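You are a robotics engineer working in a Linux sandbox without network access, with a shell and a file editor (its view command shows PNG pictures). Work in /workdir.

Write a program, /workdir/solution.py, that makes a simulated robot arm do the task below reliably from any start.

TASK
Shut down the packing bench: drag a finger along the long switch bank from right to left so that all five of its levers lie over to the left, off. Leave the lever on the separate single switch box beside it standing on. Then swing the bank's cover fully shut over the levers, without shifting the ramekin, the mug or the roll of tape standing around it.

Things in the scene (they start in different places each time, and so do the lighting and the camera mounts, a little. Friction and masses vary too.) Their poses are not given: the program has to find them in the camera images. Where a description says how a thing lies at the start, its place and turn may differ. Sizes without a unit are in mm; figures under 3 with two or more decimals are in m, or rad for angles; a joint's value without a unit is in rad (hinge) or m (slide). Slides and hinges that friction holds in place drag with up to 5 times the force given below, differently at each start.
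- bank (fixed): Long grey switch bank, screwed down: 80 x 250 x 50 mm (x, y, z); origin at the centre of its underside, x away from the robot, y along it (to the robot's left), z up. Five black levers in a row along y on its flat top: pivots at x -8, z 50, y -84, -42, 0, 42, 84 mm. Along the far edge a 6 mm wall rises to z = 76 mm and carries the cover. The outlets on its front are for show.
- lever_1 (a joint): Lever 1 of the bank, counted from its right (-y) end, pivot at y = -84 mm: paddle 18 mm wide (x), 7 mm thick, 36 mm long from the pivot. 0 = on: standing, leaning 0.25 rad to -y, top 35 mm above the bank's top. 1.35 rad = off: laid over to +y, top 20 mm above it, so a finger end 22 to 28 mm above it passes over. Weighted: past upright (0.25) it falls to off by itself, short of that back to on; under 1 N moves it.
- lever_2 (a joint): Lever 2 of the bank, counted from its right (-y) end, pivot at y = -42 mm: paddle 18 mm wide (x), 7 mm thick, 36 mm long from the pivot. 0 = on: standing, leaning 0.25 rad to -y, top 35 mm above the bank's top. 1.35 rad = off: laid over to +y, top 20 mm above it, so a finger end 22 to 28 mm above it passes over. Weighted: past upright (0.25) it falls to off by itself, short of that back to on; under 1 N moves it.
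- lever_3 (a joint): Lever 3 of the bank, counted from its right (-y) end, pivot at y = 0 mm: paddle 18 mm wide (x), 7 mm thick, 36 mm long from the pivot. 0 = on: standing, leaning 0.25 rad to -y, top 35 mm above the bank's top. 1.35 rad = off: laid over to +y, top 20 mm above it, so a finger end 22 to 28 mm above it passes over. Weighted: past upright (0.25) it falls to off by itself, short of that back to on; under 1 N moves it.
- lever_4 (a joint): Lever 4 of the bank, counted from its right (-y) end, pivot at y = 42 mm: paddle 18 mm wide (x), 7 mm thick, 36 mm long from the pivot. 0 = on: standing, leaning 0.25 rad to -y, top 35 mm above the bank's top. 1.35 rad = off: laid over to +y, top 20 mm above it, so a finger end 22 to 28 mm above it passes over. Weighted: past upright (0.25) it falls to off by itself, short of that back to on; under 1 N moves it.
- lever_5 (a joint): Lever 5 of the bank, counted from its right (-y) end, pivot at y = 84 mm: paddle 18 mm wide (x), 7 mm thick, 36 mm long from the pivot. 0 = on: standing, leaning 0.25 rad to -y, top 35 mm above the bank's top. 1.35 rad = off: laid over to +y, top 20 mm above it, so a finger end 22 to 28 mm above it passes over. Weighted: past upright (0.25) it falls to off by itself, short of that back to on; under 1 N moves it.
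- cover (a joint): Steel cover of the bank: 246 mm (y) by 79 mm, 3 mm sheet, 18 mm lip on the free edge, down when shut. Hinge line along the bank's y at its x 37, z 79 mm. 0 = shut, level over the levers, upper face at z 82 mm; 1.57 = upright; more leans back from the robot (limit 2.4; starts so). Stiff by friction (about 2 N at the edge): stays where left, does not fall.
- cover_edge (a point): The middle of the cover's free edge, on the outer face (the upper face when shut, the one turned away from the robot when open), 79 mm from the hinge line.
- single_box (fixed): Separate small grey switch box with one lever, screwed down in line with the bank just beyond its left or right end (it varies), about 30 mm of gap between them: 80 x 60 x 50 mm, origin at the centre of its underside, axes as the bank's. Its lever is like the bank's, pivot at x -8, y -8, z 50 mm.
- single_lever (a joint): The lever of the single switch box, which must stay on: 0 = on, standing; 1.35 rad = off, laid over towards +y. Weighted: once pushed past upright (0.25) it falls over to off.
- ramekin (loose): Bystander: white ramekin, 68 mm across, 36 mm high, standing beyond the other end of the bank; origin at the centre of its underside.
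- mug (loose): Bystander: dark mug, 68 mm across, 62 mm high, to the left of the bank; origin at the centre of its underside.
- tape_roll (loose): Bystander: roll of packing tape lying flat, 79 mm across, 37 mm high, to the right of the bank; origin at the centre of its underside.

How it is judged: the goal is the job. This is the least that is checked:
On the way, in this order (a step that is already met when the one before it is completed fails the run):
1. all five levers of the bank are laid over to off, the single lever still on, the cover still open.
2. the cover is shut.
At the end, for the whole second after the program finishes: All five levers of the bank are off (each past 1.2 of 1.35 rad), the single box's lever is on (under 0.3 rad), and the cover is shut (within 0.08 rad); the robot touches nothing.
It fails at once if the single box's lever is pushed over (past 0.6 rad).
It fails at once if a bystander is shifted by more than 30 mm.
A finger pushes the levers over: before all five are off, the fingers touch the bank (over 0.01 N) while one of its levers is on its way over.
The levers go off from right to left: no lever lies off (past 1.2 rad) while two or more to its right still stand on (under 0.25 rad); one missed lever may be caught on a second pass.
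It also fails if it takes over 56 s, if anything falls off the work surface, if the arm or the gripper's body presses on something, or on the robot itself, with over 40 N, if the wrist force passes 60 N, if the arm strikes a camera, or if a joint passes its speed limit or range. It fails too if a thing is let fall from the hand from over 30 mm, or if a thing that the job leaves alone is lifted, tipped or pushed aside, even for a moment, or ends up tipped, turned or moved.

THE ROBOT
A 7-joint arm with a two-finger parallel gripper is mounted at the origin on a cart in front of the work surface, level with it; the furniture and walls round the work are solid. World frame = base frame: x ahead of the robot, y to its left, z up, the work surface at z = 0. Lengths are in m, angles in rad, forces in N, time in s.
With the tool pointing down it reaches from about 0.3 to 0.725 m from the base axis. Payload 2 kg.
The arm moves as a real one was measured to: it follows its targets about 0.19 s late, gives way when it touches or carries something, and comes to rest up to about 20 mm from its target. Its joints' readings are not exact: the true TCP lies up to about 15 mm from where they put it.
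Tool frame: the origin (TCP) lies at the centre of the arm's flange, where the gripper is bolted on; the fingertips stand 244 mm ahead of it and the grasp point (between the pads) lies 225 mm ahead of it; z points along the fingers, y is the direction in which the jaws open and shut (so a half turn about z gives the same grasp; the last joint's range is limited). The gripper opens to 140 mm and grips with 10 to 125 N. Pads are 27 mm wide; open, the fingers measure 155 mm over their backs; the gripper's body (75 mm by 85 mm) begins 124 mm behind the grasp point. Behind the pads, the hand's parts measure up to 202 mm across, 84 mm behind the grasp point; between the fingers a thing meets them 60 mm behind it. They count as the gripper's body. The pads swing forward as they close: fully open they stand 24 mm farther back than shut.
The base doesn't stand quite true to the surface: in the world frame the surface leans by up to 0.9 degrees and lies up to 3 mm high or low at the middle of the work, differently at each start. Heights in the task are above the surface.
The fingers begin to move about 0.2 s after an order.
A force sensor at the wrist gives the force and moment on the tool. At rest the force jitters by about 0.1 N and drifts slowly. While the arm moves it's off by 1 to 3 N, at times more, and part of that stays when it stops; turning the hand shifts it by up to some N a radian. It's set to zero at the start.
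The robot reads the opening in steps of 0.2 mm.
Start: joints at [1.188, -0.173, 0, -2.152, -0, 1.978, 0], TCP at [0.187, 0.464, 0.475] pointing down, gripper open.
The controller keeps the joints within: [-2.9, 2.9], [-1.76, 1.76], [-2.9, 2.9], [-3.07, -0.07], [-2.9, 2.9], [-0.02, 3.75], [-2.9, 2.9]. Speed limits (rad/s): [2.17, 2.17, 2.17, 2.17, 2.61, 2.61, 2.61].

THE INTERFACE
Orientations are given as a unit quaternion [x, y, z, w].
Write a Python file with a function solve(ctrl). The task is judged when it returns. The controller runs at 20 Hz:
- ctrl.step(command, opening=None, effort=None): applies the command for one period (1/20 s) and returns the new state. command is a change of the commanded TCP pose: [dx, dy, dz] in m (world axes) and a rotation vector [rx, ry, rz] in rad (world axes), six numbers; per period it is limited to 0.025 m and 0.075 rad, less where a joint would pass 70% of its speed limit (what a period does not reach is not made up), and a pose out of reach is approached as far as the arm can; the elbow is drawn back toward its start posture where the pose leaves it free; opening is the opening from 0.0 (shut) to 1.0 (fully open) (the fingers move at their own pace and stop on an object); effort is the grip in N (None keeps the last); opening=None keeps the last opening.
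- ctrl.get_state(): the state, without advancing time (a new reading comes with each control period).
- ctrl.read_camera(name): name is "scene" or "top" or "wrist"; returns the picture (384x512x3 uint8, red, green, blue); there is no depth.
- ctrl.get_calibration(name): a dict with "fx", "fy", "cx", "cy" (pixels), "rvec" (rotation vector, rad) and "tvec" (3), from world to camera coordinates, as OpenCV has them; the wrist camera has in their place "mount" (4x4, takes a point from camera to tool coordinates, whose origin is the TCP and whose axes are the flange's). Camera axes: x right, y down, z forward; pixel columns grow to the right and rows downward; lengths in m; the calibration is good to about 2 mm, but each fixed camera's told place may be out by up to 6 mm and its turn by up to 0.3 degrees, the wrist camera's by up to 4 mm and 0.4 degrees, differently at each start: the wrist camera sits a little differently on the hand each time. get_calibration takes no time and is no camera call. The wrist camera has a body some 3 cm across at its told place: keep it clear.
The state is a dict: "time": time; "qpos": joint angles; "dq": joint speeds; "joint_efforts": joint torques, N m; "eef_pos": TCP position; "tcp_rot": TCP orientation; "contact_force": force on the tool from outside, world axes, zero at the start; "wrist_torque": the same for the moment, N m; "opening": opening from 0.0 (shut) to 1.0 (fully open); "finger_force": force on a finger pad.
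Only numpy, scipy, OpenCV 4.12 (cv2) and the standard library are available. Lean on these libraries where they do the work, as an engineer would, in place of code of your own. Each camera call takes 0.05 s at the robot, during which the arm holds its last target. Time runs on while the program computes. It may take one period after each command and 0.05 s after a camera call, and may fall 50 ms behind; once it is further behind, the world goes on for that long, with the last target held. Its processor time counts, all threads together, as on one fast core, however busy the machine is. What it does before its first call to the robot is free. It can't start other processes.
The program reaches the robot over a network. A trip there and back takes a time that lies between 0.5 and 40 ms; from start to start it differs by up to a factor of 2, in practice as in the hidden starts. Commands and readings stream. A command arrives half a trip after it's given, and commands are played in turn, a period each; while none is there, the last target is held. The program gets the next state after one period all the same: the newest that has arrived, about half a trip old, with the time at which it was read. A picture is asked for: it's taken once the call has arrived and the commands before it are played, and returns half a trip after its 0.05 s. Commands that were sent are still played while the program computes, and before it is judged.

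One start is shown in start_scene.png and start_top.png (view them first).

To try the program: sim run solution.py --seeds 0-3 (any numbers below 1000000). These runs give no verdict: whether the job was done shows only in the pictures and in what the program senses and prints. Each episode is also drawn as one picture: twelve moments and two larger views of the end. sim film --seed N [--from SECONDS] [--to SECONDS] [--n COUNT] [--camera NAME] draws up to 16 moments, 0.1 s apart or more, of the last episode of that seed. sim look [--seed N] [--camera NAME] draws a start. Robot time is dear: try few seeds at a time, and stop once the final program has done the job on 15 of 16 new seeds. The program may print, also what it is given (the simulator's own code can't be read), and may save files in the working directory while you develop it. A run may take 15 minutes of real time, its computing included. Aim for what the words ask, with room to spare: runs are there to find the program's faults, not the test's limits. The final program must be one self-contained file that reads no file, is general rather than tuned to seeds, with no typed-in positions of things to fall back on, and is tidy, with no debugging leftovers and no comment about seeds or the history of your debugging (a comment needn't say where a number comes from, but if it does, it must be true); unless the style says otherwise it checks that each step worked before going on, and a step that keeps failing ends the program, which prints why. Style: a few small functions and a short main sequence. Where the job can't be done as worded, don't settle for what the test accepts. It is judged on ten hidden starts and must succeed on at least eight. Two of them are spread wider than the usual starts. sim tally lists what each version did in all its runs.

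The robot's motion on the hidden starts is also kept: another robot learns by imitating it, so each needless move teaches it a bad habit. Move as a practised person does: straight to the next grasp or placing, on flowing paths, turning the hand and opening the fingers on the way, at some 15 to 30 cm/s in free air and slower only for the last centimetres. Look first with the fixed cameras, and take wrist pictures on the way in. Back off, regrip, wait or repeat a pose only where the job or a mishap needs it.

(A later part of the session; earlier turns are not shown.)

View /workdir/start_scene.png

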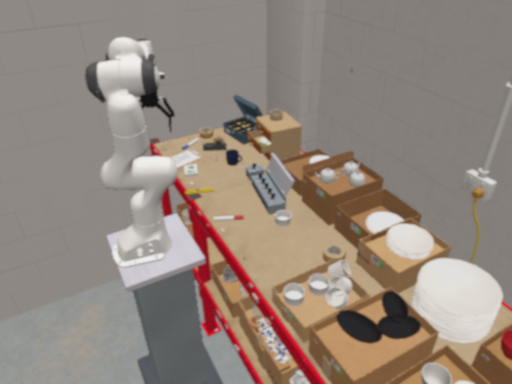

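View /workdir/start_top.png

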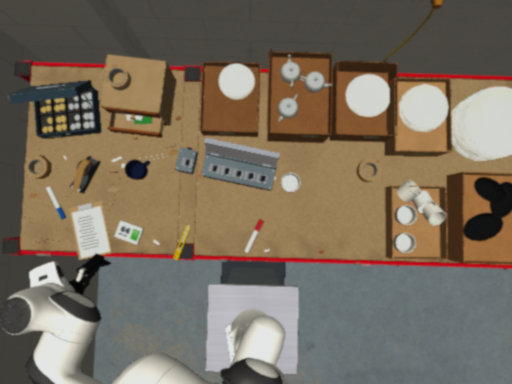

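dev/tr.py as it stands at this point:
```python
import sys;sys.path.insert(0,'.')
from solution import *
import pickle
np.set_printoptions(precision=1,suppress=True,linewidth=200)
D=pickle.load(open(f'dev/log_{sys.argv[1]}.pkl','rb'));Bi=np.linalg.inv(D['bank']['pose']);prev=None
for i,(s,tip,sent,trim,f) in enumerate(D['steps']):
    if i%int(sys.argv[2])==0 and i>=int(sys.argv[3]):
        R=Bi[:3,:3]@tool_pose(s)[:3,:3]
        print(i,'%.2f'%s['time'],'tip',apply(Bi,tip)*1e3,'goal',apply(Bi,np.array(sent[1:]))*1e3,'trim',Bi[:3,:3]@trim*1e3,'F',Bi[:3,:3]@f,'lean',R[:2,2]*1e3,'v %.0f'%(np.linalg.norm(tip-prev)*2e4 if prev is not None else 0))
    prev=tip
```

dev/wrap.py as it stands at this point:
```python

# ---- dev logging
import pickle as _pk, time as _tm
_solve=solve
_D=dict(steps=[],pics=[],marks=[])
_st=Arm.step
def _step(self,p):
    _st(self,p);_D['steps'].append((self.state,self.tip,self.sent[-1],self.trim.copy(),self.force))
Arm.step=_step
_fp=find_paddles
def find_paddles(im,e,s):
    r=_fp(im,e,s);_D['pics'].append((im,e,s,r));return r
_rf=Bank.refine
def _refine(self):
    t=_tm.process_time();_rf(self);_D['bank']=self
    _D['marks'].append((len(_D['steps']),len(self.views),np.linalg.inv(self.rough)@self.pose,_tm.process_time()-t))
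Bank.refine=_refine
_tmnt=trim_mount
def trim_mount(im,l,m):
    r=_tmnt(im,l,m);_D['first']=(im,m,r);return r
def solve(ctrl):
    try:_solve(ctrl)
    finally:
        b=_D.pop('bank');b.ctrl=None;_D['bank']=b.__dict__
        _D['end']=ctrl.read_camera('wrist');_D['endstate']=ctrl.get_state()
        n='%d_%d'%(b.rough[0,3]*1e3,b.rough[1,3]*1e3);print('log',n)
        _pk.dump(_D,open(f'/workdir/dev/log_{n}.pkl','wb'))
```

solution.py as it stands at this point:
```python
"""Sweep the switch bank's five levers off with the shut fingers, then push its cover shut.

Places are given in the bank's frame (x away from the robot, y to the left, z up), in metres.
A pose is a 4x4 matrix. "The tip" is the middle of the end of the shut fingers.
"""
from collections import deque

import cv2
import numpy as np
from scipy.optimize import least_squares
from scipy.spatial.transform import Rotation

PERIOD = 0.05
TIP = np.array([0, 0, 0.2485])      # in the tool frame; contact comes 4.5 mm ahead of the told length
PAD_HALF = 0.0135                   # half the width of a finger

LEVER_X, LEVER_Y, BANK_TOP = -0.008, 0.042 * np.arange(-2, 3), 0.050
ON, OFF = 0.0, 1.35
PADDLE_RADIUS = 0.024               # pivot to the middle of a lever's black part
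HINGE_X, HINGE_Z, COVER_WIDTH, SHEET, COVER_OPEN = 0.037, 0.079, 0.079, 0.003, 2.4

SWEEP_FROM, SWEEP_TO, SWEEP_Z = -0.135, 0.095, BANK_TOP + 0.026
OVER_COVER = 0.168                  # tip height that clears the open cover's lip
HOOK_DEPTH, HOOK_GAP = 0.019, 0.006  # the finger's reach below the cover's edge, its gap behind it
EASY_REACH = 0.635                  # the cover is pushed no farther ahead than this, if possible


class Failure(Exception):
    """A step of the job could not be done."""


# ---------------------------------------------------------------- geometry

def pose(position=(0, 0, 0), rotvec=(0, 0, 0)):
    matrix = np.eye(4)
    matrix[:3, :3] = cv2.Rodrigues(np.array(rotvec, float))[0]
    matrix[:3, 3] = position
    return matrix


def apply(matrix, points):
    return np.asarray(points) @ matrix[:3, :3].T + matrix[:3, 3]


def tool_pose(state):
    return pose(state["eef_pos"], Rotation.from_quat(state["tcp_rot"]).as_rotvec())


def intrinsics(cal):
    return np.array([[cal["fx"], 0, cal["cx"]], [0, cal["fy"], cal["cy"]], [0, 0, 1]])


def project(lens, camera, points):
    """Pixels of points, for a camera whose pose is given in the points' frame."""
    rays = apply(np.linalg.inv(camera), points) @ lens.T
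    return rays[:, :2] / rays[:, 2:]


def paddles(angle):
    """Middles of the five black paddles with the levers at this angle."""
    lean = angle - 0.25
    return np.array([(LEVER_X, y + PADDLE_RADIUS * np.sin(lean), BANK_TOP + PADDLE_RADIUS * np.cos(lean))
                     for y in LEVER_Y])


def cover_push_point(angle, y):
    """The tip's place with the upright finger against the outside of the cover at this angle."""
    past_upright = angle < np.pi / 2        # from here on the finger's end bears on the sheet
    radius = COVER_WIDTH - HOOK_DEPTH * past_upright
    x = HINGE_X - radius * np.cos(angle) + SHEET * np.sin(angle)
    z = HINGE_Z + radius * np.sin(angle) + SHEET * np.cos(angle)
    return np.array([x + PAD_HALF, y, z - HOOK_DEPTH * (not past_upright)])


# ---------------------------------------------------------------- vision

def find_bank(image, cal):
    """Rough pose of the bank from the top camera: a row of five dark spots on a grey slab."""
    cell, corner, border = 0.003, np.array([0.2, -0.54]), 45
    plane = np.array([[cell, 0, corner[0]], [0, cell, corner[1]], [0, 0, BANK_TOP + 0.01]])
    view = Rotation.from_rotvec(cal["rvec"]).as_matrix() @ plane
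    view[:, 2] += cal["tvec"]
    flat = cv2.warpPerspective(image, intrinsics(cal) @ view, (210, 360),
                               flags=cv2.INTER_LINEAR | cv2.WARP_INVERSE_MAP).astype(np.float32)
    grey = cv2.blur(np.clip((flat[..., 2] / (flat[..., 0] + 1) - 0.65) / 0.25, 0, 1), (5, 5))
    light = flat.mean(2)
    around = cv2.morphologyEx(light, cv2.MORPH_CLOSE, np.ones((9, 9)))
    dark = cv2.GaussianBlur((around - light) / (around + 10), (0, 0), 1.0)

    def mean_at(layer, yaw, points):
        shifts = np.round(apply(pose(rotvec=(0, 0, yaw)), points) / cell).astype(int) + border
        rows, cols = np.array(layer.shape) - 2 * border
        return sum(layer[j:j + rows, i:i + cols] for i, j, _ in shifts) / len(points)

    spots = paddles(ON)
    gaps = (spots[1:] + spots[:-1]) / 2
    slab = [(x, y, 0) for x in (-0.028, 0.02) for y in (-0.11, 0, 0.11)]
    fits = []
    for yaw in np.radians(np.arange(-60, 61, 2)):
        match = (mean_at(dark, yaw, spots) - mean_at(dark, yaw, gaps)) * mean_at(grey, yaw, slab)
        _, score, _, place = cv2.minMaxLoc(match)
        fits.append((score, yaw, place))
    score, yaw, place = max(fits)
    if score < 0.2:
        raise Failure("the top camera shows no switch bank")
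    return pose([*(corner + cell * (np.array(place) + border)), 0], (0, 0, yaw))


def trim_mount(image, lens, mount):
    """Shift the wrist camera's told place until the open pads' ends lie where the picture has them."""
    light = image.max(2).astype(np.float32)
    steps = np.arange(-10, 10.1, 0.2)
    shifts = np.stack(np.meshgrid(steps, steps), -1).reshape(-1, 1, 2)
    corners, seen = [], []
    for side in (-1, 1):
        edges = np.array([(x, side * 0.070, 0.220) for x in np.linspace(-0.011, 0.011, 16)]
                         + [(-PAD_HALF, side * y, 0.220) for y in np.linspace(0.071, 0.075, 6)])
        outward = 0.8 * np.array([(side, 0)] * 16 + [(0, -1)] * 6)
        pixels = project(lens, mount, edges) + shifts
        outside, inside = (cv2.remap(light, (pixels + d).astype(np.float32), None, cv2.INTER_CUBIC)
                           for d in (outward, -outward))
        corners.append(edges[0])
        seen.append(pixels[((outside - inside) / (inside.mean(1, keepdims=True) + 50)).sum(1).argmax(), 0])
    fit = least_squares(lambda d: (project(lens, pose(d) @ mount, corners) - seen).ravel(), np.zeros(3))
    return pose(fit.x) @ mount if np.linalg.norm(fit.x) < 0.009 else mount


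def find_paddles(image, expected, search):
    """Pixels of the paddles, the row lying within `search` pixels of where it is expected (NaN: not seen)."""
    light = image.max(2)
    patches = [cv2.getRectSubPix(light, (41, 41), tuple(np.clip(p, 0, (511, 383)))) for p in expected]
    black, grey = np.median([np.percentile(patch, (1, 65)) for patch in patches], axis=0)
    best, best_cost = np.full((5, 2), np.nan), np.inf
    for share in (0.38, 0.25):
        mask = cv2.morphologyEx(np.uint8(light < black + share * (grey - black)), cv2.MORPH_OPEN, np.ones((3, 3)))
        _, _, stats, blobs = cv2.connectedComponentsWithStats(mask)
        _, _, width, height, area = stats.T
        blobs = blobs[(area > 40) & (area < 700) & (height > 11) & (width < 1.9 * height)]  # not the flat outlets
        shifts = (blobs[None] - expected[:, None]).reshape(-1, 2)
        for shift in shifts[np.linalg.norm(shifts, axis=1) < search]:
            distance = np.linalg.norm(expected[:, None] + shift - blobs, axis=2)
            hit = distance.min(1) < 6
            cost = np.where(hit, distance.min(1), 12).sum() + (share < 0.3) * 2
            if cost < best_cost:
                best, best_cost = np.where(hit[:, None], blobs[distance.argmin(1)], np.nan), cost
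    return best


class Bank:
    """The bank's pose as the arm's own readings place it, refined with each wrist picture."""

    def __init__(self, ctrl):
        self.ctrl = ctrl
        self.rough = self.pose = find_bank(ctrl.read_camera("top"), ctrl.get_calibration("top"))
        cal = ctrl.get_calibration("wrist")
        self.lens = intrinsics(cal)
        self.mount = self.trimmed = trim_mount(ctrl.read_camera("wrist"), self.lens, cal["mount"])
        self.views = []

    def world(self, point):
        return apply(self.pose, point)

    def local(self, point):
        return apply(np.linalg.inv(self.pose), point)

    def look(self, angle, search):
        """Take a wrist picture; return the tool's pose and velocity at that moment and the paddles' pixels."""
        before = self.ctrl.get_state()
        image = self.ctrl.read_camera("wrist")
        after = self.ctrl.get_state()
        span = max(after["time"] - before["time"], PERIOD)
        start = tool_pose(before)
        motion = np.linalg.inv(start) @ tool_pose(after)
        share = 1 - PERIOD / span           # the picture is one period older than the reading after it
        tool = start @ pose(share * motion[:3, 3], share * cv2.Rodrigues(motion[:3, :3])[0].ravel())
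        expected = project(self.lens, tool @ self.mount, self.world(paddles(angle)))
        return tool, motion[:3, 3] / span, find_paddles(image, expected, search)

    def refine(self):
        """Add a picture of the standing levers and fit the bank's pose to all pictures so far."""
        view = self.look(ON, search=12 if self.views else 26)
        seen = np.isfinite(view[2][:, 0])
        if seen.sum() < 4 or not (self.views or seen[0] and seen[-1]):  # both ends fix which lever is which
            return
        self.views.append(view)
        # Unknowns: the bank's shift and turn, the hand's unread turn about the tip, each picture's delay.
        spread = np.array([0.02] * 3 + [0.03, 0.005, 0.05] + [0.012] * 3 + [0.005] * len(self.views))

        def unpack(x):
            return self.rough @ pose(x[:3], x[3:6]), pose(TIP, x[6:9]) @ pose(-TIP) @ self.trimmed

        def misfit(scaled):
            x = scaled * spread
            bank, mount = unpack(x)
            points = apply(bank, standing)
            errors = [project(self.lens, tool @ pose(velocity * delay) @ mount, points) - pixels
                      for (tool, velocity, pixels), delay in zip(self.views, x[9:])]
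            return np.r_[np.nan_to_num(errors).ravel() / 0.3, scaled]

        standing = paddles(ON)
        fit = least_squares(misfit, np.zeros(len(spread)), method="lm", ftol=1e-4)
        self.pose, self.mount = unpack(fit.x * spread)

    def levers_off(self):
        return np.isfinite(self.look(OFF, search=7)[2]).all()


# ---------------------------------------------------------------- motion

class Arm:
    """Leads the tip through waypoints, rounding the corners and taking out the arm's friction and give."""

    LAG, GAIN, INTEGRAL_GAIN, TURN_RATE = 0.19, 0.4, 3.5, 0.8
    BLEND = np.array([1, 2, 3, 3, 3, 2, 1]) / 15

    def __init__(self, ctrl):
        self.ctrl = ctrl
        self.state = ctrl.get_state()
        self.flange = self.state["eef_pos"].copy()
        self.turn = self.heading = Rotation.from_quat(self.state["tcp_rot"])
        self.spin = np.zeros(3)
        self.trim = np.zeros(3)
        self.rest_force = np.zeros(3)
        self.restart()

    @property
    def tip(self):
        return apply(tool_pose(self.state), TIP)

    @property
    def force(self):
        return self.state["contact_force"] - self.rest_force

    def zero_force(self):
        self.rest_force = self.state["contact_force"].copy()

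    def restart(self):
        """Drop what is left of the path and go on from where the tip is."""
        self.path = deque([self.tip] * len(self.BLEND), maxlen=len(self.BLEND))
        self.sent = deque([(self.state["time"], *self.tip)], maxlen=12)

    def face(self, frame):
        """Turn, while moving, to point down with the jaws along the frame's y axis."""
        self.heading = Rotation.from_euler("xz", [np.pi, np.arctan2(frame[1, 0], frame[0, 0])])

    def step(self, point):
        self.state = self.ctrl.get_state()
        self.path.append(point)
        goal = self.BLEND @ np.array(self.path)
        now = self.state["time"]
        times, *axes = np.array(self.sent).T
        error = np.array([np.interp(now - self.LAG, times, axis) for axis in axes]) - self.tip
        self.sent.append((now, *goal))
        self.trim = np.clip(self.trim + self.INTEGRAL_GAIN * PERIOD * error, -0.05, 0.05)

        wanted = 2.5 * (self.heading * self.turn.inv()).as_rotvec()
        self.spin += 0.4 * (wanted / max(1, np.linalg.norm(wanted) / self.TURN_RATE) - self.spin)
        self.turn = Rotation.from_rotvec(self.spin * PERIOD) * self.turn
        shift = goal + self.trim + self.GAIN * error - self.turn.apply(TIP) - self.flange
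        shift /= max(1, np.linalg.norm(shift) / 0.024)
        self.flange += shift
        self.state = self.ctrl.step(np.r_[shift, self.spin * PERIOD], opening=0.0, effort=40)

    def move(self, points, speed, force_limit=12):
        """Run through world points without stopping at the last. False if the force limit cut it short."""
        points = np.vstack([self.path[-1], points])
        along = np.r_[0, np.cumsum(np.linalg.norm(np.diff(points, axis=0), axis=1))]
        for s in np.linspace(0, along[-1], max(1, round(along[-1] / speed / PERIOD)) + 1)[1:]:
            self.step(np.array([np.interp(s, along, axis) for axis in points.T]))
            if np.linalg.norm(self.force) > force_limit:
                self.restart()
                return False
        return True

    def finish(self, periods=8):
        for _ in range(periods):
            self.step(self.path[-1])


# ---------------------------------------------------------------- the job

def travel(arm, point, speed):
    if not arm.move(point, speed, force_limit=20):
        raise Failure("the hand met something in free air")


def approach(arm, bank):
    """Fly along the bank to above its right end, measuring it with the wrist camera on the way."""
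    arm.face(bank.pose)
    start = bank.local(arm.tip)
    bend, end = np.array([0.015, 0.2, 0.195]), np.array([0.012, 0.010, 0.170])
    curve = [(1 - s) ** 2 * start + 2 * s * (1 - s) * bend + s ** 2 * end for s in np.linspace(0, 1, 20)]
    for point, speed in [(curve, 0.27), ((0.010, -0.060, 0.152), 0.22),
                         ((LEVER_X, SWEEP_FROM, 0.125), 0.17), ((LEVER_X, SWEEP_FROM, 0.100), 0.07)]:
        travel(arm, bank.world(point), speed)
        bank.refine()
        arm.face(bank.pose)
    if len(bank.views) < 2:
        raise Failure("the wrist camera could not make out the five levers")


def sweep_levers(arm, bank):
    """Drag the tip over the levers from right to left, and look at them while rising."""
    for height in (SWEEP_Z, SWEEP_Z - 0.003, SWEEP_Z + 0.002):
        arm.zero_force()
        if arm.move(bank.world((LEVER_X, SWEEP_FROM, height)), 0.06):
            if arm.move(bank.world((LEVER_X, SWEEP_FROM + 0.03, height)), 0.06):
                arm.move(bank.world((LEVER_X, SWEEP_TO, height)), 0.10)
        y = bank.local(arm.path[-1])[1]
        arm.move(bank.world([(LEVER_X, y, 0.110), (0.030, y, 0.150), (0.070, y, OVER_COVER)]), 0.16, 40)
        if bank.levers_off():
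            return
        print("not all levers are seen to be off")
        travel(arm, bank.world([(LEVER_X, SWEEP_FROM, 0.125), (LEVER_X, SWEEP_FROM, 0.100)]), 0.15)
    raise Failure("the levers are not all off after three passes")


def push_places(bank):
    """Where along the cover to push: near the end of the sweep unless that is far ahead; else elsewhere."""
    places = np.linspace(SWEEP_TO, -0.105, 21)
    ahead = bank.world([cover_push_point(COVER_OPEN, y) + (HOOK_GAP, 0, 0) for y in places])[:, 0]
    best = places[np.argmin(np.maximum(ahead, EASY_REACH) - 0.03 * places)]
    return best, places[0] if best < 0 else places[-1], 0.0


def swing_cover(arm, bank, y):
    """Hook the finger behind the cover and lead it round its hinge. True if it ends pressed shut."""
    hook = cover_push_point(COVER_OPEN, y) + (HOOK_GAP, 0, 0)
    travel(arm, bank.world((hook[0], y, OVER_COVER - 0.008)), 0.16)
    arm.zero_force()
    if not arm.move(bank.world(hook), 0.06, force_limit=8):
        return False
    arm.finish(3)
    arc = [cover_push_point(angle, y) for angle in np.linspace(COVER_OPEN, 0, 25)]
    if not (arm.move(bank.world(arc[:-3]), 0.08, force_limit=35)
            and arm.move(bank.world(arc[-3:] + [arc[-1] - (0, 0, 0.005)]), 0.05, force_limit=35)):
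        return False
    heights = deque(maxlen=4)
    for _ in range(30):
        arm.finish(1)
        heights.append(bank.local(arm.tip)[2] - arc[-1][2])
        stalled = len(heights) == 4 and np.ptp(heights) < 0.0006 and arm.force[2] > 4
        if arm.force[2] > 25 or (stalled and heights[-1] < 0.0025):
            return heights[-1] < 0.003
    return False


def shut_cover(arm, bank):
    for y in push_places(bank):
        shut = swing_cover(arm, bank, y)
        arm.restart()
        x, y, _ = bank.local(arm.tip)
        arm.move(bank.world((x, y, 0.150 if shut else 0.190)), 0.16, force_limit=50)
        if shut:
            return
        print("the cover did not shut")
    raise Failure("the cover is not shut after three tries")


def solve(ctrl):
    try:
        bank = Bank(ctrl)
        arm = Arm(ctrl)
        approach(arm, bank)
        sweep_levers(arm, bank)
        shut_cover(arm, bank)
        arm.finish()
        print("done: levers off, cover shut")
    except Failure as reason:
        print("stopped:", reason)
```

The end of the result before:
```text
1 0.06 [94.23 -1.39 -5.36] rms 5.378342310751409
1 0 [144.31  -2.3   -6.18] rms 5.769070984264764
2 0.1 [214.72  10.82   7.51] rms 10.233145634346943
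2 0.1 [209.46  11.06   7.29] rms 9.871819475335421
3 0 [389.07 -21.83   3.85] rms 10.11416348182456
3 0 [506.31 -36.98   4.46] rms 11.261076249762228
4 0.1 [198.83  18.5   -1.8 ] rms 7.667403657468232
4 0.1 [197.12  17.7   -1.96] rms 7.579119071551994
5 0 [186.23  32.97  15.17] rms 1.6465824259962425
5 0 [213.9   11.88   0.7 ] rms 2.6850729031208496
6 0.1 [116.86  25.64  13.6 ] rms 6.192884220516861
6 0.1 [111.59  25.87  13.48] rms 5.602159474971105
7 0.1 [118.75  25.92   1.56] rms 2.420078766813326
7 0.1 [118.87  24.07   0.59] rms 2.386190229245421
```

```bash
cd /workdir; python - <<'E'
s=open('solution.py').read()
def rep(a,b):
    global s
    assert a in s,a
    s=s.replace(a,b)
def between(a,b,new):
    global s
    i=s.index(a);j=s.index(b,i);s=s[:i]+new+s[j:]
rep("SHEET, COVER_OPEN = ","SHEET, COVER_LIMIT = ")
between("OVER_COVER =","EASY_REACH","""OVER_COVER = 0.176                  # tip height that clears the open cover's lip
HOOK_DEPTH = 0.023                  # how far the finger reaches below the cover's edge
HOOK_GAP = 0.007                    # and how far behind it it comes down
""")
between("def cover_push_point","# ------","""def cover_point(angle, y, radius=COVER_WIDTH):
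    \"\"\"A point on the cover's outer face; by default on its free edge.\"\"\"
    return np.array([HINGE_X - radius * np.cos(angle) + SHEET * np.sin(angle), y,
                     HINGE_Z + radius * np.sin(angle) + SHEET * np.cos(angle)])


def push_point(angle, y):
    \"\"\"The tip's place: the finger's side bears on the edge until upright, then its end on the sheet.\"\"\"
    if angle > np.pi / 2:
        return cover_point(angle, y) + (PAD_HALF, 0, -HOOK_DEPTH)
    return cover_point(angle, y, COVER_WIDTH - HOOK_DEPTH) + (PAD_HALF, 0, 0)


""")
rep("class Bank:",'''def find_cover_angle(image, pixels_of):
    """The angle at which the cover's edge parts grey steel from brown bench (its limit if none does)."""
    red, _, blue = cv2.split(image.astype(np.float32))
    brown = (red - blue) / (red + blue + 20)
    angles = np.arange(1.6, COVER_LIMIT, 0.015)
    edges = np.array([pixels_of(cover_point(angle, 0) + np.outer(np.linspace(-0.115, 0.115, 47), (0, 1, 0)))
                      for angle in angles])
    outside, inside = (cv2.remap(brown, np.float32(edges + (0, d)), None, cv2.INTER_LINEAR) for d in (1.5, -1.5))
    contrast = (outside - inside).mean(1)
    return angles[contrast.argmax()] if contrast.max() > 0.04 else COVER_LIMIT


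class Bank:''')
rep("        self.views = []\n","        self.views = []\n        self.cover_angle = COVER_LIMIT\n")
between("    def look(","        before =",'''    def pixels(self, tool, points):
        return project(self.lens, tool @ self.mount, self.world(points))

    def snapshot(self):
        """A wrist picture, with the tool's pose and its velocity (tool axes) at that moment."""
''')
between("        expected = project(self.lens, tool","        # Unknowns",'''        return image, tool, motion[:3, 3] / span

    def refine(self):
        """Add a picture of the standing levers and fit the bank's pose to all pictures so far."""
        image, tool, velocity = self.snapshot()
        standing = paddles(ON)
        found = find_paddles(image, self.pixels(tool, standing), search=12 if self.views else 26)
        seen = np.isfinite(found[:, 0])
        if seen.sum() < 4 or not (self.views or seen[0] and seen[-1]):  # both ends fix which lever is which
            return
        self.views.append((tool, velocity, found))
''')
rep("        standing = paddles(ON)\n        fit =","        fit =")
between("    def levers_off","# ------",'''    def inspect(self):
        """True if a picture shows all five levers off; it then gives the cover's angle too."""
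        image, tool, _ = self.snapshot()
        expected = self.pixels(tool, paddles(OFF))
        shift = (find_paddles(image, expected, search=7) - expected).mean(0)
        if np.isnan(shift).any():
            return False
        self.cover_angle = find_cover_angle(image, lambda points: self.pixels(tool, points) + shift)
        return True


''')
rep("0.19, 0.4, 3.5, 0.8","0.235, 0.5, 3.5, 0.8")
rep("-0.05, 0.05)","-0.08, 0.08)")
rep('''        """Drop what is left of the path and go on from where the tip is."""
''','''        """Drop what is left of the path, stop pushing, and go on from where the tip is."""
        self.trim = np.zeros(3)
''')
rep("""        self.trim = np.zeros(3)
        self.rest_force""","        self.rest_force")
between("def sweep_levers","    heights = deque",'''def sweep_levers(arm, bank):
    """Drag the tip over the levers from right to left, and look at them while rising over the cover."""
    height = SWEEP_Z
    for attempt in range(3):
        if attempt:
            print("not all levers are seen to be off: another pass")
            travel(arm, bank.world([(LEVER_X, 0, 0.170), (LEVER_X, SWEEP_FROM, 0.125)]), 0.18)
        arm.zero_force()
        lead_in = [(LEVER_X, SWEEP_FROM, height + 0.006), (LEVER_X, SWEEP_FROM + 0.012, height + 0.001),
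                   (LEVER_X, SWEEP_FROM + 0.030, height)]
        free = arm.move(bank.world(lead_in), 0.06) and arm.move(bank.world((LEVER_X, SWEEP_TO, height)), 0.11)
        y = bank.local(arm.path[-1])[1]
        rise = [(LEVER_X, y, 0.125), (0.008, y, 0.165), (0.035, y, OVER_COVER), (0.060, y, OVER_COVER)]
        travel(arm, bank.world(rise), 0.17)
        if bank.inspect():
            return
        height += -0.003 if free else 0.004
    raise Failure("the levers are not all off after three passes")


def push_places(bank):
    """Where along the cover to try: near the end of the sweep unless that is far ahead, then elsewhere."""
    places = np.linspace(SWEEP_TO, -0.105, 21)
    ahead = bank.world([push_point(bank.cover_angle, y) for y in places])[:, 0] + HOOK_GAP
    best = places[np.argmin(np.maximum(ahead, EASY_REACH) - 0.03 * places)]
    return best, 0.0, places[0] if best < 0 else places[-1]


def swing_cover(arm, bank, y, gap):
    """Hook the finger behind the cover and lead it round its hinge. True if it ends pressed shut."""
    hook = push_point(bank.cover_angle, y) + (gap, 0, 0)
    travel(arm, bank.world([(hook[0] - 0.010, y, OVER_COVER), (hook[0], y, OVER_COVER - 0.015)]), 0.15)
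    arm.zero_force()
    if not arm.move(bank.world(hook), 0.07, force_limit=8):
        return False
    arc = [push_point(angle, y) for angle in np.linspace(bank.cover_angle, 0, 22)]
    if not (arm.move(bank.world(arc[:-3]), 0.08, force_limit=35)
            and arm.move(bank.world(arc[-3:] + [arc[-1] - (0, 0, 0.004)]), 0.05, force_limit=35)):
        return False
''')
between("def shut_cover","def solve",'''def shut_cover(arm, bank):
    for attempt, y in enumerate(push_places(bank)):
        shut = swing_cover(arm, bank, y, HOOK_GAP + 0.004 * attempt)
        arm.restart()
        x, y, _ = bank.local(arm.tip)
        arm.move(bank.world((x, y, 0.150 if shut else OVER_COVER + 0.020)), 0.16, force_limit=50)
        if shut:
            return
        print("the cover did not shut")
    raise Failure("the cover is not shut after three tries")


''')
open('solution.py','w').write(s)
E
cat > dev/sum.py <<'E'
import sys;sys.path.insert(0,'.')
from solution import *
import pickle
np.set_printoptions(precision=1,suppress=True,linewidth=200)
for n in sys.argv[1:]:
    D=pickle.load(open(f'dev/log_{n}.pkl','rb'));b=D['bank'];Bi=np.linalg.inv(b['pose']);S=D['steps']
    P=np.array([apply(Bi,s[1]) for s in S])*1e3;F=np.array([s[4] for s in S]);T=np.array([s[0]['time'] for s in S]);f=np.linalg.norm(F,axis=1)
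    i0=np.argmax(P[:,2]<85);i1=i0+np.argmax(P[i0:,1]>78);sw=np.arange(i0,i1);sw=sw[P[sw,1]>-106]
    a=b['cover_angle'];E=cover_point(a,0)*1e3;lip=E-21*np.array([np.sin(a),0,np.cos(a)])
    ih=i1+np.argmax(P[i1:,0]);hop=P[i1:ih+4]
    cl=min(np.hypot(np.maximum(abs(hop[:,0]-p[0])-13.5,0),np.maximum(hop[:,2]-p[2],0)).min() for p in(lip,(lip+E)/2,E))
    ic=ih+np.argmax(f[ih:]>3);iu=ih+np.argmax(P[ih:,0]<53)
    print(n,'yaw %.0f'%np.degrees(np.arctan2(b['pose'][1,0],b['pose'][0,0])),'views',len(b['views']),'dz %.1f'%(b['pose'][2,3]*1e3),'mnt',(D['first'][2]-D['first'][1])[:3,3]*1e3,
      '| sweep z',np.array([P[sw,2].min(),P[sw,2].max()]),'x',np.array([P[sw,0].min(),P[sw,0].max()]),'ymin %.0f F %.1f'%(P[:i1,1].min(),f[i0:i1].max()),
      '| ang %.2f clear %.1f y %.0f backX %.0f touch %.1f depth %.1f Fmax %.0f end %.1f'%(a,cl,P[ic,1],S[ih][1][0]*1e3+13.5,P[ic,0]-13.5-E[0],158-P[ic:iu+1,2].max(),f[ih:].max(),P[ih:,2].min()),'gapmax %.2f'%np.diff(T).max())
E
cat > dev/go.sh <<'E'
cat solution.py dev/wrap.py > dev/t.py; sim run dev/t.py --seeds $1 | tee dev/out.txt | grep -v drawn; python dev/sum.py $(grep ' log ' dev/out.txt | awk '{print $2}')
E
sh dev/go.sh 5-8; python dev/tr.py 518_56 2 0
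```

```text
seed 5: stopped at 2.26 s: the program stopped with an error, or used up its computing time (2.26 s)
  peaks (forces smoothed over 0.04 s; joint_speed as a share of its limit): {'wrist_N': 2.1, 'joint_speed': 0.17}
  printed:
    Traceback (most recent call last):
      File "/workdir/dev/t.py", line 423, in solve
        try:_solve(ctrl)
            ~~~~~~^^^^^^
      File "/workdir/dev/t.py", line 395, in solve
        approach(arm, bank)
        ~~~~~~~~^^^^^^^^^^^
      File "/workdir/dev/t.py", line 324, in approach
        bank.refine()
        ~~~~~~~~~~~^^
      File "/workdir/dev/t.py", line 416, in _refine
        t=_tm.process_time();_rf(self);_D['bank']=self
                             ~~~^^^^^^
      File "/workdir/dev/t.py", line 203, in refine
        found = find_paddles(image, self.pixels(tool, standing), search=12 if self.views else 26)
    TypeError: find_paddles() got an unexpected keyword argument 'search'
    
    During handling of the above exception, another exception occurred:
    
    Traceback (most recent call last):
      File "/workdir/dev/t.py", line 425, in solve
        b=_D.pop('bank');b.ctrl=None;_D['bank']=b.__dict__
    KeyError: 'bank'
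seed 6: stopped at 2.06 s: the program stopped with an error, or used up its computing time (2.06 s)
  peaks (forces smoothed over 0.04 s; joint_speed as a share of its limit): {'wrist_N': 2.07, 'joint_speed': 0.18}
  printed:
    Traceback (most recent call last):
      File "/workdir/dev/t.py", line 423, in solve
        try:_solve(ctrl)
            ~~~~~~^^^^^^
      File "/workdir/dev/t.py", line 395, in solve
        approach(arm, bank)
        ~~~~~~~~^^^^^^^^^^^
      File "/workdir/dev/t.py", line 324, in approach
        bank.refine()
        ~~~~~~~~~~~^^
      File "/workdir/dev/t.py", line 416, in _refine
        t=_tm.process_time();_rf(self);_D['bank']=self
                             ~~~^^^^^^
      File "/workdir/dev/t.py", line 203, in refine
        found = find_paddles(image, self.pixels(tool, standing), search=12 if self.views else 26)
    TypeError: find_paddles() got an unexpected keyword argument 'search'
    
    During handling of the above exception, another exception occurred:
    
    Traceback (most recent call last):
      File "/workdir/dev/t.py", line 425, in solve
        b=_D.pop('bank');b.ctrl=None;_D['bank']=b.__dict__
    KeyError: 'bank'
seed 7: stopped at 2.11 s: the program stopped with an error, or used up its computing time (2.11 s)
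  peaks (forces smoothed over 0.04 s; joint_speed as a share of its limit): {'wrist_N': 2.04, 'joint_speed': 0.16}
  printed:
    Traceback (most recent call last):
      File "/workdir/dev/t.py", line 423, in solve
        try:_solve(ctrl)
            ~~~~~~^^^^^^
      File "/workdir/dev/t.py", line 395, in solve
        approach(arm, bank)
        ~~~~~~~~^^^^^^^^^^^
      File "/workdir/dev/t.py", line 324, in approach
        bank.refine()
        ~~~~~~~~~~~^^
      File "/workdir/dev/t.py", line 416, in _refine
        t=_tm.process_time();_rf(self);_D['bank']=self
                             ~~~^^^^^^
      File "/workdir/dev/t.py", line 203, in refine
        found = find_paddles(image, self.pixels(tool, standing), search=12 if self.views else 26)
    TypeError: find_paddles() got an unexpected keyword argument 'search'
    
    During handling of the above exception, another exception occurred:
    
    Traceback (most recent call last):
      File "/workdir/dev/t.py", line 425, in solve
        b=_D.pop('bank');b.ctrl=None;_D['bank']=b.__dict__
    KeyError: 'bank'
seed 8: stopped at 1.86 s: the program stopped with an error, or used up its computing time (1.86 s)
  peaks (forces smoothed over 0.04 s; joint_speed as a share of its limit): {'wrist_N': 2.07, 'joint_speed': 0.18}
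  printed:
    Traceback (most recent call last):
      File "/workdir/dev/t.py", line 423, in solve
        try:_solve(ctrl)
            ~~~~~~^^^^^^
      File "/workdir/dev/t.py", line 395, in solve
        approach(arm, bank)
        ~~~~~~~~^^^^^^^^^^^
      File "/workdir/dev/t.py", line 324, in approach
        bank.refine()
        ~~~~~~~~~~~^^
      File "/workdir/dev/t.py", line 416, in _refine
        t=_tm.process_time();_rf(self);_D['bank']=self
                             ~~~^^^^^^
      File "/workdir/dev/t.py", line 203, in refine
        found = find_paddles(image, self.pixels(tool, standing), search=12 if self.views else 26)
    TypeError: find_paddles() got an unexpected keyword argument 'search'
    
    During handling of the above exception, another exception occurred:
    
    Traceback (most recent call last):
      File "/workdir/dev/t.py", line 425, in solve
        b=_D.pop('bank');b.ctrl=None;_D['bank']=b.__dict__
    KeyError: 'bank'
4 run
0 0.16 tip [-472.   258.7  226.6] goal [-471.1  258.6  226.5] trim [0. 0. 0.] F [-0.1  0.1 -0. ] lean [ 0.1 -5.8] v 0
2 0.26 tip [-472.   258.7  226.6] goal [-463.   257.6  225.9] trim [-0.  0.  0.] F [-0.2 -0.1 -0.1] lean [ 0.1 -5.8] v 0
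4 0.36 tip [-470.5  258.6  226.6] goal [-444.   255.3  224.5] trim [ 0.2 -0.  -0. ] F [-1.3  0.5  0.2] lean [-0.4 -5.9] v 22
6 0.46 tip [-463.   257.9  225.8] goal [-417.9  251.9  222.5] trim [ 1.9 -0.3 -0.2] F [-2.3  0.5  0.3] lean [-2.  -7.5] v 99
8 0.56 tip [-444.5  255.6  223.9] goal [-391.   248.1  220.5] trim [ 6.1 -0.9 -0.4] F [-2.2 -0.3 -0.3] lean [ -5.6 -11.2] v 218
10 0.66 tip [-415.   251.5  221.8] goal [-364.1  243.9  218.3] trim [11.6 -1.7 -0.6] F [-0.6  0.3 -0.4] lean [-11.3 -14.3] v 321
12 0.76 tip [-379.3  245.9  220. ] goal [-337.2  239.2  216.1] trim [15.5 -2.2 -0.7] F [ 0.3  0.7 -0.2] lean [-15.7 -13.3] v 370
14 0.86 tip [-344.5  239.4  218.3] goal [-310.5  234.   213.9] trim [16.3 -2.2 -1.1] F [ 2.2  0.8 -0.5] lean [-18.9 -10.3] v 344
16 0.96 tip [-315.5  233.   215.8] goal [-283.9  228.2  211.6] trim [14.8 -1.4 -1.5] F [0.8 0.7 0.3] lean [-20.9  -7.3] v 281
18 1.06 tip [-292.5  227.3  212.5] goal [-257.5  221.8  209.2] trim [13.  -0.3 -1.8] F [-0.5  0.2  0.2] lean [-21.6  -5. ] v 229
20 1.16 tip [-271.9  221.9  208.5] goal [-231.2  214.8  206.8] trim [12.8  0.8 -1.7] F [-0.   0.2  0.7] lean [-21.4  -3.1] v 217
22 1.26 tip [-249.5  215.9  205. ] goal [-205.2  206.9  204.2] trim [14.6  1.7 -1. ] F [-0.9  0.4 -0.1] lean [-20.8  -1.7] v 243
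24 1.36 tip [-222.8  209.1  202.9] goal [-179.5  198.   201.6] trim [17.3  2.2 -0. ] F [ 0.4  0.5 -0.9] lean [-18.9  -0.6] v 287
26 1.46 tip [-192.7  200.8  201.8] goal [-154.2  188.1  198.8] trim [19.6  2.5  0.7] F [1.7 0.3 0.2] lean [-15.3  -0. ] v 318
28 1.56 tip [-162.3  190.9  200.4] goal [-129.5  176.9  195.9] trim [20.2  2.9  0.9] F [ 2.   0.8 -0.6] lean [-10.5  -1.1] v 318
30 1.66 tip [-134.3  179.8  198. ] goal [-105.5  164.3  192.9] trim [19.1  3.4  0.6] F [1.5 1.1 0. ] lean [-5.6 -4.1] v 295
32 1.76 tip [-109.9  168.1  194.5] goal [-82.6 149.9 189.7] trim [17.3  4.   0.3] F [ 1.1 -0.6  0.7] lean [-1.3 -8.4] v 267
34 1.86 tip [-88.5 155.8 190.6] goal [-61.2 133.4 186.3] trim [15.7  4.4  0.2] F [1.6 0.6 0.1] lean [  0.8 -12. ] v 245
36 1.96 tip [-68.7 142.2 186.7] goal [-41.9 114.7 182.8] trim [14.8  4.2  0.4] F [1.  0.3 0.5] lean [  1.  -14.3] v 245
38 2.06 tip [-49.1 126.  183.2] goal [-25.6  93.4 179.1] trim [14.6  3.4  0.8] F [2.1 1.  0.6] lean [  0.8 -15.8] v 261
40 2.16 tip [-30.  106.4 179.9] goal [-13.   69.9 175.3] trim [14.4  2.   1.1] F [2.1 1.  0.4] lean [  0.5 -17.1] v 281
42 2.31 tip [ -4.6  72.2 176.4] goal [ -5.   44.6 171.5] trim [13.1  0.6  1.1] F [ 2.7 -1.8  0.1] lean [ -0.6 -20.7] v 566
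44 2.41 tip [  6.4  52.8 174.3] goal [ -1.1  20.2 167.4] trim [10.1 -1.3  0.4] F [ 2.2 -1.1  0.6] lean [ -2.2 -21.8] v 204
46 2.51 tip [ 11.5  35.7 168.9] goal [  0.   -1.9 162.8] trim [ 5.4 -2.2 -0.1] F [2.6 0.4 0.7] lean [ -5.9 -21.7] v 189
48 2.61 tip [ 11.2  16.1 161.6] goal [  0.3 -22.1 157.7] trim [ 0.7 -4.7  0.3] F [2.5 0.7 0.1] lean [-12.1 -21.4] v 218
50 2.76 tip [  6.  -17.2 153.8] goal [  0.2 -41.6 152.7] trim [-2.4 -7.6  1.7] F [ 1.9 -0.9 -0.8] lean [-18.7 -22.7] v 217
52 2.86 tip [  2.4 -35.4 152.4] goal [ -0.8 -59.5 148.1] trim [-4.  -8.9  2.9] F [ 1.1 -0.  -0.1] lean [-20.1 -19.6] v 181
54 2.96 tip [ -0.2 -52.7 151.2] goal [ -2.6 -75.8 143.8] trim [-4.6 -8.5  3.4] F [2.4 0.  0.3] lean [-19.5 -16.1] v 174
56 3.06 tip [ -2.4 -68.8 148.7] goal [ -4.7 -91.6 139.7] trim [-4.5 -8.5  2.7] F [ 2.  -0.3  0.4] lean [-18.8 -12.5] v 162
58 3.16 tip [ -4.3 -84.4 144.1] goal [  -6.9 -107.4  135.5] trim [-4.3 -8.7  1.6] F [ 2.3 -1.   0.9] lean [-18.4 -10.6] v 165
60 3.32 tip [  -7.7 -108.2  134.7] goal [  -8.7 -121.2  131. ] trim [-4.2 -9.1  1.2] F [ 1.6 -1.4  0.6] lean [-20.3  -9.8] v 148
62 3.42 tip [  -9.7 -119.1  130.6] goal [  -9.6 -129.4  125.6] trim [-3.9 -8.8  1.6] F [ 1.  -0.4 -0.3] lean [-21.2  -9.4] v 113
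64 3.52 tip [ -11.1 -128.5  127.1] goal [  -9.6 -132.2  119.3] trim [-3.3 -8.   2.3] F [ 1.6 -0.3 -0.2] lean [-20.9  -7.6] v 95
66 3.62 tip [ -11.5 -135.1  123.5] goal [  -9.3 -132.9  112.7] trim [-2.7 -7.3  2.4] F [ 1.4 -0.9  0.1] lean [-19.3  -5.5] v 70
68 3.77 tip [ -12.3 -139.1  117.5] goal [  -9.  -133.1  106.2] trim [-1.9 -5.4  1.1] F [ 1.9 -1.2  0. ] lean [-14.6  -3.7] v 42
70 3.87 tip [ -12.8 -138.4  113.7] goal [  -8.7 -132.3  100.1] trim [-0.8 -3.2 -0.7] F [ 1.8 -0.7  0.3] lean [-10.2  -3.7] v 43
72 3.97 tip [ -12.2 -136.5  108.1] goal [  -8.6 -130.3   94.5] trim [ 0.5 -1.5 -2.5] F [ 1.4 -0.3  0.9] lean [-5.5 -6.7] v 64
74 4.07 tip [ -11.3 -133.9  100.8] goal [  -8.5 -127.9   89.1] trim [ 1.6 -0.3 -4.4] F [ 1.6 -0.1  0.6] lean [ -3.2 -10. ] v 81
76 4.17 tip [ -10.2 -130.9   92.8] goal [  -8.4 -125.5   83.7] trim [ 2.5  0.6 -5.6] F [ 1.5 -0.3  0.2] lean [ -3.  -12.1] v 87
78 4.27 tip [  -9.2 -128.    85. ] goal [  -8.3 -123.2   78.3] trim [ 3.   1.2 -5.9] F [ 1.7  0.1 -0. ] lean [ -3.9 -14.3] v 82
80 4.37 tip [  -8.6 -125.3   78.3] goal [  -8.2 -120.8   72.8] trim [ 3.2  1.7 -5.5] F [2.2 0.1 0.2] lean [ -5.  -15.9] v 69
82 4.47 tip [  -8.3 -122.7   73. ] goal [  -8.1 -118.5   67.6] trim [ 3.2  2.1 -4.7] F [1.2 0.5 0.3] lean [ -5.7 -16.8] v 56
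84 4.57 tip [  -8.  -120.2   68.8] goal [  -8.  -116.8   63.8] trim [ 3.2  2.5 -4.1] F [ 1.8 -0.1  0.2] lean [ -5.7 -16.9] v 48
86 4.67 tip [  -7.7 -117.8   65.1] goal [  -8.  -116.1   62.2] trim [ 3.1  2.7 -3.9] F [ 2.   0.3 -0. ] lean [ -5.5 -16.9] v 42
88 4.77 tip [  -7.6 -116.2   62. ] goal [  -8. -116.   62.] trim [ 3.   2.8 -3.9] F [ 1.5 -0.3 -0.2] lean [ -5.8 -17.2] v 33
90 4.87 tip [  -7.7 -115.5   59.9] goal [  -8. -116.   62.] trim [ 2.9  2.7 -3.5] F [ 1.5 -0.1 -0.3] lean [ -6.5 -18. ] v 18
92 4.97 tip [  -7.8 -115.6   59.2] goal [  -8. -116.   62.] trim [ 2.8  2.6 -2.7] F [-0.2  0.   0.1] lean [ -7.  -18.5] v 4
94 5.07 tip [  -7.6 -116.1   59.2] goal [  -8.  -116.    61.9] trim [ 2.7  2.5 -1.7] F [0.  0.1 0.7] lean [ -7.  -18.5] v 5
96 5.17 tip [  -7.5 -116.4   59.3] goal [  -8.  -116.    61.5] trim [ 2.5  2.5 -0.8] F [0.1 0.1 0.4] lean [ -6.9 -18.6] v 3
98 5.27 tip [  -7.5 -116.5   59.3] goal [  -8.  -116.    60.8] trim [2.4 2.7 0.2] F [-0.   0.1  0.6] lean [ -6.9 -18.6] v 0
100 5.37 tip [  -7.5 -116.3   59.3] goal [  -8. -116.   60.] trim [2.2 2.9 1. ] F [ 0.2 -0.1  0.4] lean [ -6.9 -18.6] v 3
102 5.47 tip [  -7.6 -116.    59.3] goal [  -8.  -116.    59.2] trim [2.  2.9 1.5] F [ 0.2 -0.   0.1] lean [ -6.9 -18.6] v 3
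104 5.57 tip [  -7.7 -115.8   59.3] goal [  -8.  -116.    58.4] trim [1.9 2.9 1.8] F [ 0.5 -0.3  0.3] lean [ -6.9 -18.7] v 2
106 5.67 tip [  -7.7 -115.8   59.3] goal [  -8.  -116.    57.6] trim [1.8 2.8 1.8] F [ 0.3 -0.1  0. ] lean [ -6.9 -18.7] v 0
108 5.77 tip [  -7.6 -115.9   59.3] goal [  -8.  -116.    56.8] trim [1.7 2.7 1.6] F [ 0.4 -0.2  0.2] lean [ -6.9 -18.7] v 1
110 5.87 tip [  -7.6 -116.    59.3] goal [  -8. -116.   56.] trim [1.5 2.7 1. ] F [ 0.5 -0.2  0.4] lean [ -6.8 -18.7] v 1
112 5.97 tip [  -7.7 -116.    58.9] goal [  -8.  -116.    55.2] trim [1.4 2.7 0.2] F [ 0.3 -0.2  0.5] lean [ -6.3 -18.4] v 4
114 6.07 tip [  -8.  -115.9   58.1] goal [  -8.  -116.    54.4] trim [ 1.3  2.7 -0.7] F [ 0.7 -0.3  0.5] lean [ -5.7 -17.9] v 11
116 6.17 tip [  -8.4 -115.9   56.6] goal [  -8.  -116.    53.6] trim [ 1.4  2.7 -1.5] F [ 0.3 -0.1  0.4] lean [ -5.5 -17.6] v 16
118 6.27 tip [  -8.6 -115.9   54.9] goal [  -8.  -116.    52.8] trim [ 1.5  2.7 -2.1] F [-0.   0.2 -0.1] lean [ -5.5 -17.7] v 18
120 6.37 tip [  -8.6 -115.9   53.4] goal [  -8. -116.   52.] trim [ 1.7  2.6 -2.4] F [-2.4 -0.5 10.8] lean [ -5.7 -17.7] v 13
122 6.47 tip [  -8.5 -115.9   53.4] goal [  -8.5 -115.9   55. ] trim [ 1.7  2.6 -2.4] F [-2.  -0.7  5. ] lean [ -5.6 -17.4] v 0
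124 6.57 tip [  -8.5 -115.9   53.5] goal [  -8.5 -115.9   61. ] trim [ 1.7  2.6 -2.4] F [-1.9 -0.4  4.6] lean [ -5.6 -17.4] v 1
126 6.67 tip [  -8.4 -115.9   53.6] goal [  -8.4 -116.    71.5] trim [ 1.7  2.6 -2. ] F [-0.9 -0.3  1.2] lean [ -5.4 -17.3] v 2
128 6.77 tip [  -7.4 -115.5   55.1] goal [  -8.3 -116.    83.6] trim [1.6 2.6 0.2] F [-0.4 -0.5 -0.7] lean [ -2.4 -16.1] v 29
130 6.87 tip [  -5.2 -114.4   61.8] goal [  -8.1 -115.7   95.5] trim [1.1 2.4 5. ] F [-0.3  0.3 -1.9] lean [  3.  -13.1] v 86
132 6.97 tip [  -4.1 -113.3   75.6] goal [  -8.1 -112.8  104.7] trim [-0.1  1.7 11. ] F [ 0.1  0.2 -1.5] lean [  3.3 -10.4] v 157
134 7.07 tip [  -3.5 -111.7   94.6] goal [  -8.  -105.2  109.2] trim [-1.6  0.7 15.7] F [ 0.2 -0.6  0.3] lean [ 5.  -6.3] v 197
136 7.17 tip [  -3.7 -108.7  112.6] goal [ -8.  -93.9 110. ] trim [-3.2 -0.  17.1] F [-0.5 -0.8  1.8] lean [10.5 -1.6] v 173
138 7.27 tip [  -5.1 -102.9  123.4] goal [ -8.  -81.8 110. ] trim [-4.6  0.3 14.5] F [ 0.7 -1.3  2.1] lean [17.6  1.6] v 108
140 7.37 tip [ -7.5 -94.2 125. ] goal [ -8.  -69.7 110. ] trim [-5.5  2.1  9.5] F [ 0.2 -0.5  0.8] lean [20.2  0.7] v 98
142 7.47 tip [-12.8 -83.4 121.2] goal [ -8.  -57.6 110. ] trim [-5.3  4.9  4.5] F [ 0.9 -0.5  1. ] lean [13.4 -3.4] v 136
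144 7.57 tip [-18.2 -70.7 115.1] goal [ -8.  -45.5 110. ] trim [-3.1  8.   1.1] F [-0.4 -0.8  0. ] lean [ 4.6 -8. ] v 153
146 7.67 tip [-19.4 -56.3 110.3] goal [ -8.  -33.3 110. ] trim [ 0.7 10.8 -0.2] F [-1.2 -0.4 -0.5] lean [  1.1 -10.9] v 152
148 7.77 tip [-16.1 -41.5 108.4] goal [ -8.  -21.2 110. ] trim [ 4.5 12.6 -0.1] F [-0.   0.5 -0.1] lean [  1.6 -11.8] v 155
150 7.87 tip [ -9.8 -27.  108.7] goal [ -8.   -9.1 110. ] trim [ 6.8 13.6  0.5] F [ 0.3 -0.3  0. ] lean [  6.7 -10. ] v 158
152 7.97 tip [ -4.1 -13.4 109.4] goal [ -8.   3. 110.] trim [ 6.9 13.7  0.9] F [1.  0.6 0.3] lean [12.2 -7.2] v 143
154 8.07 tip [ -1.5  -0.7 109.4] goal [ -8.   15.1 110. ] trim [ 5.3 13.5  1.1] F [ 1.  -0.1  0.5] lean [15.6 -4.8] v 126
156 8.17 tip [ -2.2  11.5 109. ] goal [ -8.   27.2 110. ] trim [ 3.  13.1  1.3] F [ 0.2 -0.6  0.5] lean [17.  -3.2] v 123
158 8.27 tip [ -4.6  23.8 108.7] goal [ -8.   39.3 110. ] trim [ 1.2 12.6  1.7] F [ 0.   0.2 -0.2] lean [18.  -1.5] v 126
160 8.37 tip [ -6.9  36.2 109.1] goal [ -8.   51.4 110. ] trim [ 0.2 12.1  2.1] F [ 0.5 -0.1  0.1] lean [19.8  0.9] v 126
162 8.47 tip [ -8.4  48.3 109.9] goal [ -8.   63.6 110. ] trim [-0.  11.5  2.4] F [0.1 0.3 0.3] lean [20.8  3.1] v 120
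164 8.57 tip [ -8.9  59.8 110.8] goal [ -8.   75.7 110. ] trim [ 0.2 10.9  2.3] F [ 0.2  0.5 -0.1] lean [21.  5.] v 115
166 8.67 tip [ -8.7  71.2 111.2] goal [ -8.   87.8 110. ] trim [ 0.5 10.6  2. ] F [0.5 0.1 0.3] lean [20.7  6.8] v 114
168 8.77 tip [ -8.3  82.9 111. ] goal [ -8.   99.5 109.8] trim [ 0.7 10.5  1.5] F [0.5 0.  0.5] lean [19.7  8.6] v 118
170 8.87 tip [ -8.2  95.1 110.2] goal [ -8. 108. 108.] trim [ 0.8 10.5  1.3] F [ 0.6 -0.2  0.4] lean [18.2 10.3] v 122
172 8.97 tip [ -8.3 106.7 109. ] goal [ -8.  111.6 103.8] trim [ 0.9 10.4  1.2] F [0.1 0.2 0.7] lean [16.7 12. ] v 114
174 9.07 tip [ -8.6 115.5 106.4] goal [ -8. 112.  98.] trim [1.  9.5 1.2] F [0.  0.7 0.9] lean [15.  12.9] v 82
176 9.17 tip [ -9.5 118.7 102. ] goal [ -8. 112.  92.] trim [1.3 7.6 0.8] F [-0.1  0.9  1.5] lean [ 9.9 10.4] v 53
178 9.27 tip [-11.  117.2  96.3] goal [ -8. 112.  86.] trim [2.  5.4 0.2] F [-0.2  0.2  0.8] lean [1.9 4.9] v 63
180 9.37 tip [-11.8 114.7  90.5] goal [ -8. 112.  80.] trim [ 3.1  3.7 -0.4] F [-0.2  0.1  0.6] lean [-5.6 -0.7] v 63
182 9.47 tip [-10.7 112.8  84.8] goal [ -8. 112.  74.] trim [ 4.4  3.  -1.2] F [-0.1  0.   0.1] lean [-9.  -3.3] v 62
184 9.57 tip [ -9.  112.   78.6] goal [ -8.  112.   68.2] trim [ 5.2  2.8 -2.1] F [ 0.1 -0.3  0.6] lean [-10.   -3.8] v 66
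186 9.67 tip [ -7.6 111.9  71.9] goal [ -8. 112.  64.] trim [ 5.4  2.8 -2.8] F [ 0.4 -0.2  0.7] lean [-10.8  -3.6] v 69
188 9.77 tip [ -6.9 112.4  65.4] goal [ -8.  112.   62.2] trim [ 5.1  2.8 -3.2] F [ 0.6 -0.4  0.5] lean [-12.1  -3.6] v 64
190 9.87 tip [ -6.7 112.8  60.3] goal [ -8. 112.  62.] trim [ 4.7  2.6 -2.9] F [-0.   0.1  0.2] lean [-13.6  -3.9] v 45
192 9.97 tip [ -6.8 112.7  57.9] goal [ -8. 112.  62.] trim [ 4.3  2.3 -1.9] F [ 0.3 -0.2 -0.5] lean [-14.7  -4.4] v 17
194 10.07 tip [ -6.7 112.7  57.8] goal [ -8. 112.  62.] trim [ 3.9  2.1 -0.5] F [ 0.2  0.2 -0.1] lean [-14.5  -4.4] v 2
196 10.17 tip [ -6.6 112.6  57.8] goal [ -8.  112.   61.9] trim [3.4 1.9 1. ] F [ 0.1  0.1 -0.3] lean [-14.3  -4.7] v 0
198 10.27 tip [ -6.7 112.7  57.8] goal [ -8.  112.   61.5] trim [2.9 1.6 2.5] F [ 0.1  0.3 -0.3] lean [-14.   -5.1] v 1
200 10.37 tip [ -6.7 112.7  57.9] goal [ -8.  112.   60.8] trim [2.4 1.4 3.9] F [ 0.3  0.1 -0.4] lean [-13.7  -5.3] v 2
202 10.47 tip [ -6.6 112.9  58.2] goal [ -8. 112.  60.] trim [2.  1.1 5.2] F [ 0.1  0.4 -0.3] lean [-12.9  -5.3] v 5
204 10.57 tip [ -6.3 113.   58.8] goal [ -8.  112.   59.2] trim [1.4 0.8 6.1] F [-0.1  0.4  0. ] lean [-11.8  -5.1] v 7
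206 10.67 tip [ -6.1 113.1  59.3] goal [ -8.  112.   58.4] trim [0.8 0.5 6.5] F [-0.1  0.3 -0.3] lean [-10.9  -5. ] v 4
208 10.77 tip [ -6.1 113.1  59.3] goal [ -8.  112.   57.6] trim [0.2 0.1 6.5] F [ 0.   0.2 -0.1] lean [-10.6  -5.3] v 1
210 10.87 tip [ -6.1 113.   59.3] goal [ -8.  112.   56.8] trim [-0.5 -0.3  6.2] F [ 0.   0.2 -0. ] lean [-10.4  -5.6] v 1
212 10.97 tip [ -6.5 112.7  58.9] goal [ -8. 112.  56.] trim [-1.2 -0.6  5.7] F [0.2 0.3 0.1] lean [-11.   -6.6] v 9
214 11.07 tip [ -7.4 112.   57.9] goal [ -8.  112.   55.2] trim [-1.6 -0.8  5.1] F [0.2 0.4 0. ] lean [-12.2  -8. ] v 16
216 11.17 tip [ -8.  111.6  56.9] goal [ -8.  112.   54.4] trim [-1.7 -0.8  4.5] F [-1.3 -0.4  4.3] lean [-12.1  -8.3] v 10
218 11.27 tip [ -8.  111.6  56.9] goal [ -8.  112.   53.6] trim [-1.7 -0.6  4. ] F [-0.3 -0.   2.1] lean [-11.8  -8.5] v 1
220 11.37 tip [ -8.1 111.6  56.9] goal [ -8.  112.   52.8] trim [-1.7 -0.5  3.1] F [-0.5 -0.3  3. ] lean [-11.6  -8.7] v 1
222 11.47 tip [ -8.  111.7  56.8] goal [ -8. 112.  52.] trim [-1.7 -0.4  2. ] F [-0.9 -0.3  4.6] lean [-11.3  -8.9] v 0
224 11.57 tip [ -8.  111.7  56.8] goal [ -8.  111.7  57.1] trim [-1.7 -0.3  1.4] F [-1.3 -0.8  6. ] lean [-11.   -9.1] v 1
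226 11.67 tip [ -8.  111.7  56.9] goal [ -8.  111.7  60.1] trim [-1.7 -0.3  1.4] F [-0.8 -0.1  2.3] lean [-10.7  -9.2] v 2
228 11.77 tip [ -8.  111.7  57. ] goal [ -8.  111.7  66.9] trim [-1.7 -0.4  1.4] F [-0.9 -0.   0.9] lean [-10.4  -9.3] v 1
230 11.87 tip [ -7.6 111.8  57.7] goal [ -8.  111.8  76.3] trim [-1.7 -0.4  2.3] F [-0.1 -0.1 -0.5] lean [-9.3 -8.8] v 12
232 11.97 tip [ -6.1 112.6  61.5] goal [ -8.  111.8  86. ] trim [-2.  -0.4  4.9] F [-0.4  0.1 -0.5] lean [-3.8 -5.2] v 55
234 12.07 tip [ -4.5 113.5  70. ] goal [ -8.  111.9  95.7] trim [-2.9 -0.9  8.9] F [ 0.   0.3 -1.3] lean [ 3.6 -0.6] v 98
236 12.17 tip [ -5.  113.1  83.2] goal [ -8.  111.9 105.4] trim [-4.1 -1.4 12.9] F [-0.   0.2 -0.4] lean [6.8 0.4] v 143
238 12.27 tip [ -6.  112.4  99.2] goal [ -8.  112.  113.8] trim [-5.1 -1.8 15.4] F [0.1 0.7 0.4] lean [9.6 0.9] v 163
240 12.37 tip [ -7.  111.8 114.5] goal [ -8.  112.  118.7] trim [-5.7 -1.9 15.7] F [0.3 0.1 0.8] lean [13.1  2. ] v 146
242 12.47 tip [ -7.9 111.4 125.2] goal [ -8. 112. 120.] trim [-5.9 -1.8 13.9] F [0.  0.7 0.9] lean [16.4  3.4] v 92
244 12.57 tip [ -8.4 111.4 129.2] goal [ -8. 112. 120.] trim [-5.9 -1.6 10.9] F [-0.7 -0.2  1.1] lean [18.2  4.4] v 24
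```

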